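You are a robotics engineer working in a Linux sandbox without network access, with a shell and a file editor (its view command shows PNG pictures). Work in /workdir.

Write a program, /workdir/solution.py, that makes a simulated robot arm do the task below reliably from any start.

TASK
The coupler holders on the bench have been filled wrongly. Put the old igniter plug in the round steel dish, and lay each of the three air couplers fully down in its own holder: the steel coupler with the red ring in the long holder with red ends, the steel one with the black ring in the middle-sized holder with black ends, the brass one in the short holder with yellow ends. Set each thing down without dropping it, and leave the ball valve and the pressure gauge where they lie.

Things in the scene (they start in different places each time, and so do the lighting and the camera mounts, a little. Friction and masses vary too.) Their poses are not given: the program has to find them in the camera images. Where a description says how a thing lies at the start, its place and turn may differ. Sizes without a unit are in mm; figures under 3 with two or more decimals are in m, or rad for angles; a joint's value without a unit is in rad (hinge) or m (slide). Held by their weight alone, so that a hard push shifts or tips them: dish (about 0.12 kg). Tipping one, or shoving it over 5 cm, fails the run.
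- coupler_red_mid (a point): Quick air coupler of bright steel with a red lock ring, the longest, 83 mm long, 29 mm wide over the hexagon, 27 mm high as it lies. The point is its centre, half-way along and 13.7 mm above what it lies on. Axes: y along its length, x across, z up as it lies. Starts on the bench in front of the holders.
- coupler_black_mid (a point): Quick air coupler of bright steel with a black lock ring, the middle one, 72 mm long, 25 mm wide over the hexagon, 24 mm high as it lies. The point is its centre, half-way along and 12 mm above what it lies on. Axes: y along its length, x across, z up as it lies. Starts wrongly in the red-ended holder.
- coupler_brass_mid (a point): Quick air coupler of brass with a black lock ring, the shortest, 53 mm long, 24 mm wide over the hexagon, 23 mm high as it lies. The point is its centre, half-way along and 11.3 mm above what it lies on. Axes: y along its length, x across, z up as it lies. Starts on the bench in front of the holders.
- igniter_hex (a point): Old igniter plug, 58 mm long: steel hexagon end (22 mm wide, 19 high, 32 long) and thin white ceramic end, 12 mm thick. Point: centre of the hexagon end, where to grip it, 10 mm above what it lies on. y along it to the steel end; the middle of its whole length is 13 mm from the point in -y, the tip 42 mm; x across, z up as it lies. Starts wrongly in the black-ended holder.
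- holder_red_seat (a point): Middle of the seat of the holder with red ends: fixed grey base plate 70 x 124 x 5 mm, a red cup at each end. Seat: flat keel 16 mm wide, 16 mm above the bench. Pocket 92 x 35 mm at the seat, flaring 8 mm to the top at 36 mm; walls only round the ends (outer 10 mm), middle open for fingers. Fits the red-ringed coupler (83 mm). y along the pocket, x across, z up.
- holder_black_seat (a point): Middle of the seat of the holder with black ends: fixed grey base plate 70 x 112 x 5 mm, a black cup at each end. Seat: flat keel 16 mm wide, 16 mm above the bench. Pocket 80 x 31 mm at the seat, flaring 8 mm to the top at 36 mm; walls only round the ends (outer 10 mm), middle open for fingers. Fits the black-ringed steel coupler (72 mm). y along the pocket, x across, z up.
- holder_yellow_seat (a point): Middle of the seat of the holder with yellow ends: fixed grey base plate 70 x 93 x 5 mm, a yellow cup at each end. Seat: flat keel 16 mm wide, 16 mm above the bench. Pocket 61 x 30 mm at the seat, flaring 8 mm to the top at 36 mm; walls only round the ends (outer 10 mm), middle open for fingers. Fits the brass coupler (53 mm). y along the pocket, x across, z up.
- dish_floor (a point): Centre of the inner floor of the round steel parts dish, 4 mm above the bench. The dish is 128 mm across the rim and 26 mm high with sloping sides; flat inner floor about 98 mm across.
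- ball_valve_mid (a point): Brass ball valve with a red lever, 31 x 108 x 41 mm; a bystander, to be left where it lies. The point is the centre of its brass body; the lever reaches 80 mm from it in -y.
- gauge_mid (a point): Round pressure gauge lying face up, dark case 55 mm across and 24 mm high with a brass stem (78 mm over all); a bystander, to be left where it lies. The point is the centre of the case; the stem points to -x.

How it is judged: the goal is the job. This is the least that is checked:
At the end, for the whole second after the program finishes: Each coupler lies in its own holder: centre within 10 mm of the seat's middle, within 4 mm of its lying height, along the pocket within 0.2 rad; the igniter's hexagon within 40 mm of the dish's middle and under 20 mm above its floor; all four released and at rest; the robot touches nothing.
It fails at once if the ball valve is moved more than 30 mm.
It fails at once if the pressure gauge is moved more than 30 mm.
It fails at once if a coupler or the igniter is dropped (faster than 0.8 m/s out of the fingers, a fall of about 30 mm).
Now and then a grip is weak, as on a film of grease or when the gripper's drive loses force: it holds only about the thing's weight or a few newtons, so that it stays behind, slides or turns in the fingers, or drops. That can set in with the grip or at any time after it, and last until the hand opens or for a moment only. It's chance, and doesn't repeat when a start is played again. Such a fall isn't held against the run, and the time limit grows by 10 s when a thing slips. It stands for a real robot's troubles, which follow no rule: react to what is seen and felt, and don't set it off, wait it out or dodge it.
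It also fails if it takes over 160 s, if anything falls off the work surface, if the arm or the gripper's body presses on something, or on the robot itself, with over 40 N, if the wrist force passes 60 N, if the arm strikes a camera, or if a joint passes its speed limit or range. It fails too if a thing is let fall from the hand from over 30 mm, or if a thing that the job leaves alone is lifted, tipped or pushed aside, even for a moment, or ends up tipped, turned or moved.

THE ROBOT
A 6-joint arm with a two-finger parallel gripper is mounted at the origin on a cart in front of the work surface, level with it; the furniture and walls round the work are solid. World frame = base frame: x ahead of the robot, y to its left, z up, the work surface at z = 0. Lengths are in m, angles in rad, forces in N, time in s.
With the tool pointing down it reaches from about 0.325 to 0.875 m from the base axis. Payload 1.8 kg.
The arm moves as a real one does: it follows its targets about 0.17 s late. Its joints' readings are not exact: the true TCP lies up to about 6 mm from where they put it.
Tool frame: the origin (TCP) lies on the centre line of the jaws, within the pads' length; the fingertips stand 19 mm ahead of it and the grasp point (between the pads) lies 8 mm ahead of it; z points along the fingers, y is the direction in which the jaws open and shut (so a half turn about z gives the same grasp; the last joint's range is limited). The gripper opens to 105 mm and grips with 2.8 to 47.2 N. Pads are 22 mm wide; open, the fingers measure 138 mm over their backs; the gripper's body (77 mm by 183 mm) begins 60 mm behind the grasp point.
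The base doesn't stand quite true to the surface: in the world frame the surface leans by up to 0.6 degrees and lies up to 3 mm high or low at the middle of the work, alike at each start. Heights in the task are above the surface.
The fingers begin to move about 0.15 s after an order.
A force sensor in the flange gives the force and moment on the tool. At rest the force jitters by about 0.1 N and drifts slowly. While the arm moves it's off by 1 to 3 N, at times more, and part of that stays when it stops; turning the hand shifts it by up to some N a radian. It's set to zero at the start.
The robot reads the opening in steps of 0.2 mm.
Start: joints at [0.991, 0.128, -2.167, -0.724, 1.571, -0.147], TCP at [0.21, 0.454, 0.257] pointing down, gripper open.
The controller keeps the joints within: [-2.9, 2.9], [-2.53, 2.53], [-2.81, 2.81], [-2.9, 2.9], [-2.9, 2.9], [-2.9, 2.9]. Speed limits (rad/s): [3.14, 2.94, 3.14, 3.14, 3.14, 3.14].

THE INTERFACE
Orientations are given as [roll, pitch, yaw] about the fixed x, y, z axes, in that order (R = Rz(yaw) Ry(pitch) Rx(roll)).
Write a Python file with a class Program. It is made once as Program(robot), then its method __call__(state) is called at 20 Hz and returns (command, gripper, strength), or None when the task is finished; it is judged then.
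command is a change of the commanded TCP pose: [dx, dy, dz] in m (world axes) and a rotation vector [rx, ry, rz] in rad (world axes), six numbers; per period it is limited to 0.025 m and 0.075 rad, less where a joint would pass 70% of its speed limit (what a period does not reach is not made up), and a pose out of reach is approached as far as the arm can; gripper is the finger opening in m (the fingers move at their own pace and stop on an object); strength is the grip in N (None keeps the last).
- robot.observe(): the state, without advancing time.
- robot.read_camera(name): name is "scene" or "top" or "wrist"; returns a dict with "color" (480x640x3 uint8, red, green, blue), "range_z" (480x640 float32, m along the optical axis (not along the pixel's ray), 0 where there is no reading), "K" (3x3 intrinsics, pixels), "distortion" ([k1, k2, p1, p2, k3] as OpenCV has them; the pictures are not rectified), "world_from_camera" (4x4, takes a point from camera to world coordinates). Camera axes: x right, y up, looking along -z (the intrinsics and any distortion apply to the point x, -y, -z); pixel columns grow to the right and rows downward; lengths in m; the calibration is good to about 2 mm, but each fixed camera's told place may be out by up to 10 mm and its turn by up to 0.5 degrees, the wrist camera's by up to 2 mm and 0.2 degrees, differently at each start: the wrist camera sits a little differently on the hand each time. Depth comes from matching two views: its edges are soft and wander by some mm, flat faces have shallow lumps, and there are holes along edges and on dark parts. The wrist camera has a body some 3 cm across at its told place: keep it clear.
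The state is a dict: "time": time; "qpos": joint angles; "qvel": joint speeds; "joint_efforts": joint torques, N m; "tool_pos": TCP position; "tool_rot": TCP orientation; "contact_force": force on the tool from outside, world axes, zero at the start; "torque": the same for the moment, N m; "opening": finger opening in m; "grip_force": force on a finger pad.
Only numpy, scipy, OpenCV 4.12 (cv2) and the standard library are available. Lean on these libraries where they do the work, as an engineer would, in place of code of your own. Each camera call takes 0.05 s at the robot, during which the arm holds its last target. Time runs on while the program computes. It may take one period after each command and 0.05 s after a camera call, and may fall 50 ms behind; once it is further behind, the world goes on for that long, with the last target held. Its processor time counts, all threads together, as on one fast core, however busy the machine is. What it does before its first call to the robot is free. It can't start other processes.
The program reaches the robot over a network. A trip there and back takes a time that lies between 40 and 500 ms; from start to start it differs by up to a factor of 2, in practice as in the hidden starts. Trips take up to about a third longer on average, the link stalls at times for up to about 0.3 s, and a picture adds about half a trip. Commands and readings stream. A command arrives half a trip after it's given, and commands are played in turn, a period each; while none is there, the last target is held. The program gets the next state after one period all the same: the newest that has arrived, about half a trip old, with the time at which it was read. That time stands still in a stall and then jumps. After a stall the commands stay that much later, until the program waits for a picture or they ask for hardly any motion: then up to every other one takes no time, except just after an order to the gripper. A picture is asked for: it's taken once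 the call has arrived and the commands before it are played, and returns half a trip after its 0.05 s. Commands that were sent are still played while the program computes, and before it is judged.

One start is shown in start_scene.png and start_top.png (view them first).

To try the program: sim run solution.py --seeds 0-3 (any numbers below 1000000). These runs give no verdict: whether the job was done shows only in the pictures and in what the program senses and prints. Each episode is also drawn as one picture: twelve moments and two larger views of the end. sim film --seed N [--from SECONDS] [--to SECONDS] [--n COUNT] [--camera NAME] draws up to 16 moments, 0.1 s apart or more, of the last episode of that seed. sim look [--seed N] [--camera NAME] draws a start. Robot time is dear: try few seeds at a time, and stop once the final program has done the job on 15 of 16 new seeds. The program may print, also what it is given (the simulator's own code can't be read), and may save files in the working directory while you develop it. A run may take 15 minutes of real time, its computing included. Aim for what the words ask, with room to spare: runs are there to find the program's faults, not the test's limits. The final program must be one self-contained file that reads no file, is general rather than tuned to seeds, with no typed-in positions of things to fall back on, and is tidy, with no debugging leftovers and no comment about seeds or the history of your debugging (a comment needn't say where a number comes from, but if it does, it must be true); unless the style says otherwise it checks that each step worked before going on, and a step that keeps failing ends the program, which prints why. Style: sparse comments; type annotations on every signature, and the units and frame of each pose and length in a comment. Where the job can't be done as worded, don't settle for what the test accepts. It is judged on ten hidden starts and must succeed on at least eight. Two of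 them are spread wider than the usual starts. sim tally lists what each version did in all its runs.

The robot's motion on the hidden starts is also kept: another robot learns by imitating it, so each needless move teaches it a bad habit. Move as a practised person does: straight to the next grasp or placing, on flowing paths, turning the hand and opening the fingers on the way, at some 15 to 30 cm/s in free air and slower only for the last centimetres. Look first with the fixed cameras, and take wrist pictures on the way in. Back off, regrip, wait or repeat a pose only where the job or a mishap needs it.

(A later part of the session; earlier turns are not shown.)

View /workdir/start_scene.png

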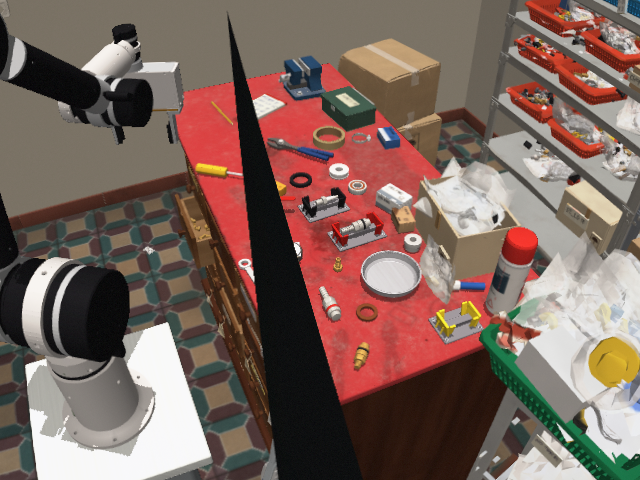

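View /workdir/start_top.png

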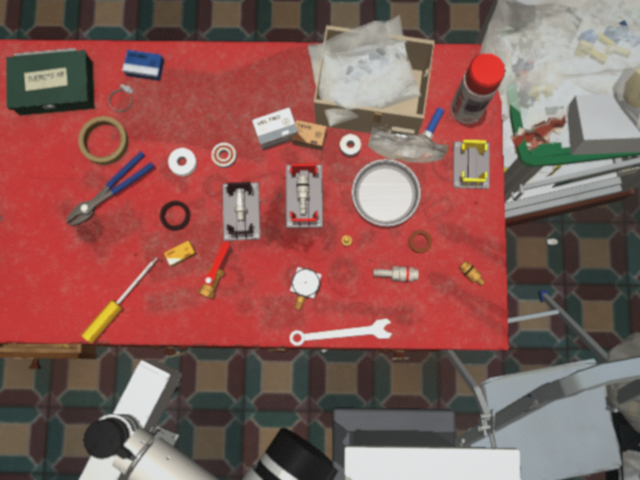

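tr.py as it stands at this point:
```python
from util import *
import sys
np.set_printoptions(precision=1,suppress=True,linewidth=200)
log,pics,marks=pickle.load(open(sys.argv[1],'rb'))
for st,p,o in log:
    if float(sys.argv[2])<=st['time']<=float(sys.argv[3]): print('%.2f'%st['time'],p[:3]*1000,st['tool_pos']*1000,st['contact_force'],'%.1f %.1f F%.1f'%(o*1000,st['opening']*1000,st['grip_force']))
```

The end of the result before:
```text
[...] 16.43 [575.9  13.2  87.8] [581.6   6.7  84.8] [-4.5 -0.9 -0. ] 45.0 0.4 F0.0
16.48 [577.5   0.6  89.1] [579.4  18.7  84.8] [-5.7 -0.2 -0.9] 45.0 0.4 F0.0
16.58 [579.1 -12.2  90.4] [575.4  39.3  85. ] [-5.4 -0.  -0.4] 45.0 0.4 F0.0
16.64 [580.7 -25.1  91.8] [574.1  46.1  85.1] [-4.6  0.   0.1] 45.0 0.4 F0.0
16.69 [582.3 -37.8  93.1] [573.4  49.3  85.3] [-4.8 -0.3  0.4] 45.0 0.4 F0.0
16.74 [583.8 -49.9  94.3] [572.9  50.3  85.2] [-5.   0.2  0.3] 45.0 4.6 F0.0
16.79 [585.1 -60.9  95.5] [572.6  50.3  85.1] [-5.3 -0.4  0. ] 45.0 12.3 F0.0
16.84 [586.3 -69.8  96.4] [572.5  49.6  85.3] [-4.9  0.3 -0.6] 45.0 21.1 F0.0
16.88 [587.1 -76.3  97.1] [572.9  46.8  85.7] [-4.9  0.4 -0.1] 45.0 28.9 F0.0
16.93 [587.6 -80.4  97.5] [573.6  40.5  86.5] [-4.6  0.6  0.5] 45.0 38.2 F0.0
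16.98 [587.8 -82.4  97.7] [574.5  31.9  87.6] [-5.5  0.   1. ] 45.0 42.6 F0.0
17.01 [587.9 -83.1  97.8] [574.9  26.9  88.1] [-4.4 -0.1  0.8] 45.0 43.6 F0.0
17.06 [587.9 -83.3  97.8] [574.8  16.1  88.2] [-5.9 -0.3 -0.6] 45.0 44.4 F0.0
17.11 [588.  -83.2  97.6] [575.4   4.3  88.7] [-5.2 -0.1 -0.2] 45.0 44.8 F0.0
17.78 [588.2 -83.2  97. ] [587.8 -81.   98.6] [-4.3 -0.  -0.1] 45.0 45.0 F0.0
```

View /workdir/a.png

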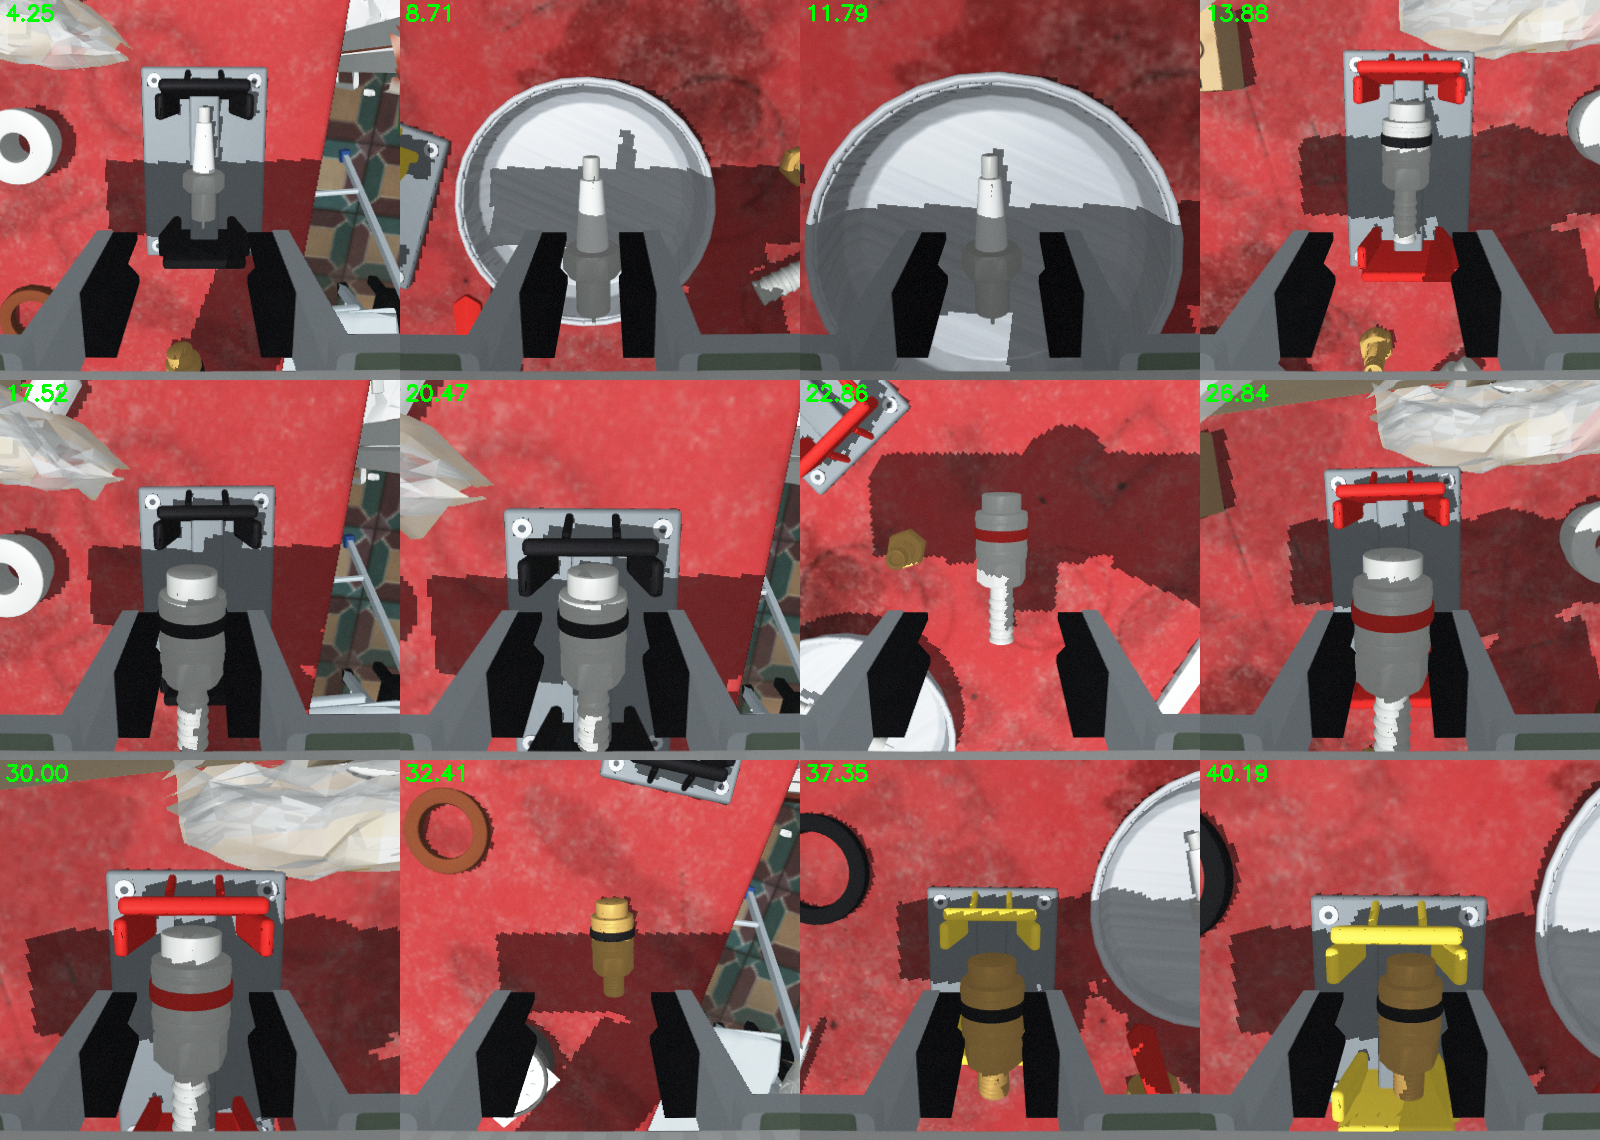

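```bash
cd /workdir; sim film --seed 0 --from 39.5 --to 41.2 --n 12 --camera wrist; python3 tr.py data/run_17183752.pkl 33.8 37.3 | awk '{print $1,$(NF-1),$NF}' | paste - - - - - -; cp $(ls -t pics/* | head -1) a.png
```

View /workdir/a.png

```text
picture: /workdir/pics/part_0_0.png
33.80 44.0 F0.0	33.83 44.0 F0.0	33.88 44.0 F0.0	33.94 43.2 F0.0	33.99 37.6 F0.0	34.04 29.3 F0.0
34.11 22.3 F25.0	34.16 22.3 F25.0	34.22 22.3 F25.0	34.27 22.3 F22.8	34.30 22.3 F19.5	34.35 22.3 F18.6
34.39 22.3 F18.5	34.39 22.3 F18.5	34.39 22.3 F18.5	34.55 22.1 F18.5	34.60 22.1 F18.5	34.65 21.9 F18.5
34.70 21.9 F18.5	34.75 21.9 F18.5	34.82 21.9 F18.5	34.87 21.9 F18.5	34.92 21.9 F18.5	34.97 21.9 F18.5
35.02 21.9 F18.5	35.06 21.9 F18.5	35.10 21.9 F18.5	35.15 21.9 F18.5	35.18 21.9 F18.5	35.23 21.9 F18.5
35.31 21.9 F18.5	35.36 21.9 F18.5	35.41 21.9 F18.5	35.44 21.9 F18.5	35.47 21.9 F18.5	35.52 21.9 F18.5
35.57 21.9 F18.5	35.62 21.9 F18.5	35.68 21.9 F18.5	35.73 21.9 F18.5	35.78 21.9 F18.5	35.87 21.9 F18.5
35.92 21.9 F18.5	35.95 21.9 F18.5	36.00 21.9 F18.5	36.04 21.9 F18.5	36.09 21.9 F18.5	36.17 21.9 F18.5
36.22 21.9 F18.5	36.27 21.9 F18.5	36.31 21.9 F18.5	36.31 21.9 F18.5	36.36 21.9 F18.5	36.42 21.9 F18.5
36.47 21.9 F18.5	36.50 21.9 F18.5	36.54 21.9 F18.5	36.59 21.9 F18.5	36.70 21.9 F18.5	36.75 21.9 F18.5
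36.82 21.9 F18.5	36.87 21.9 F18.5
```

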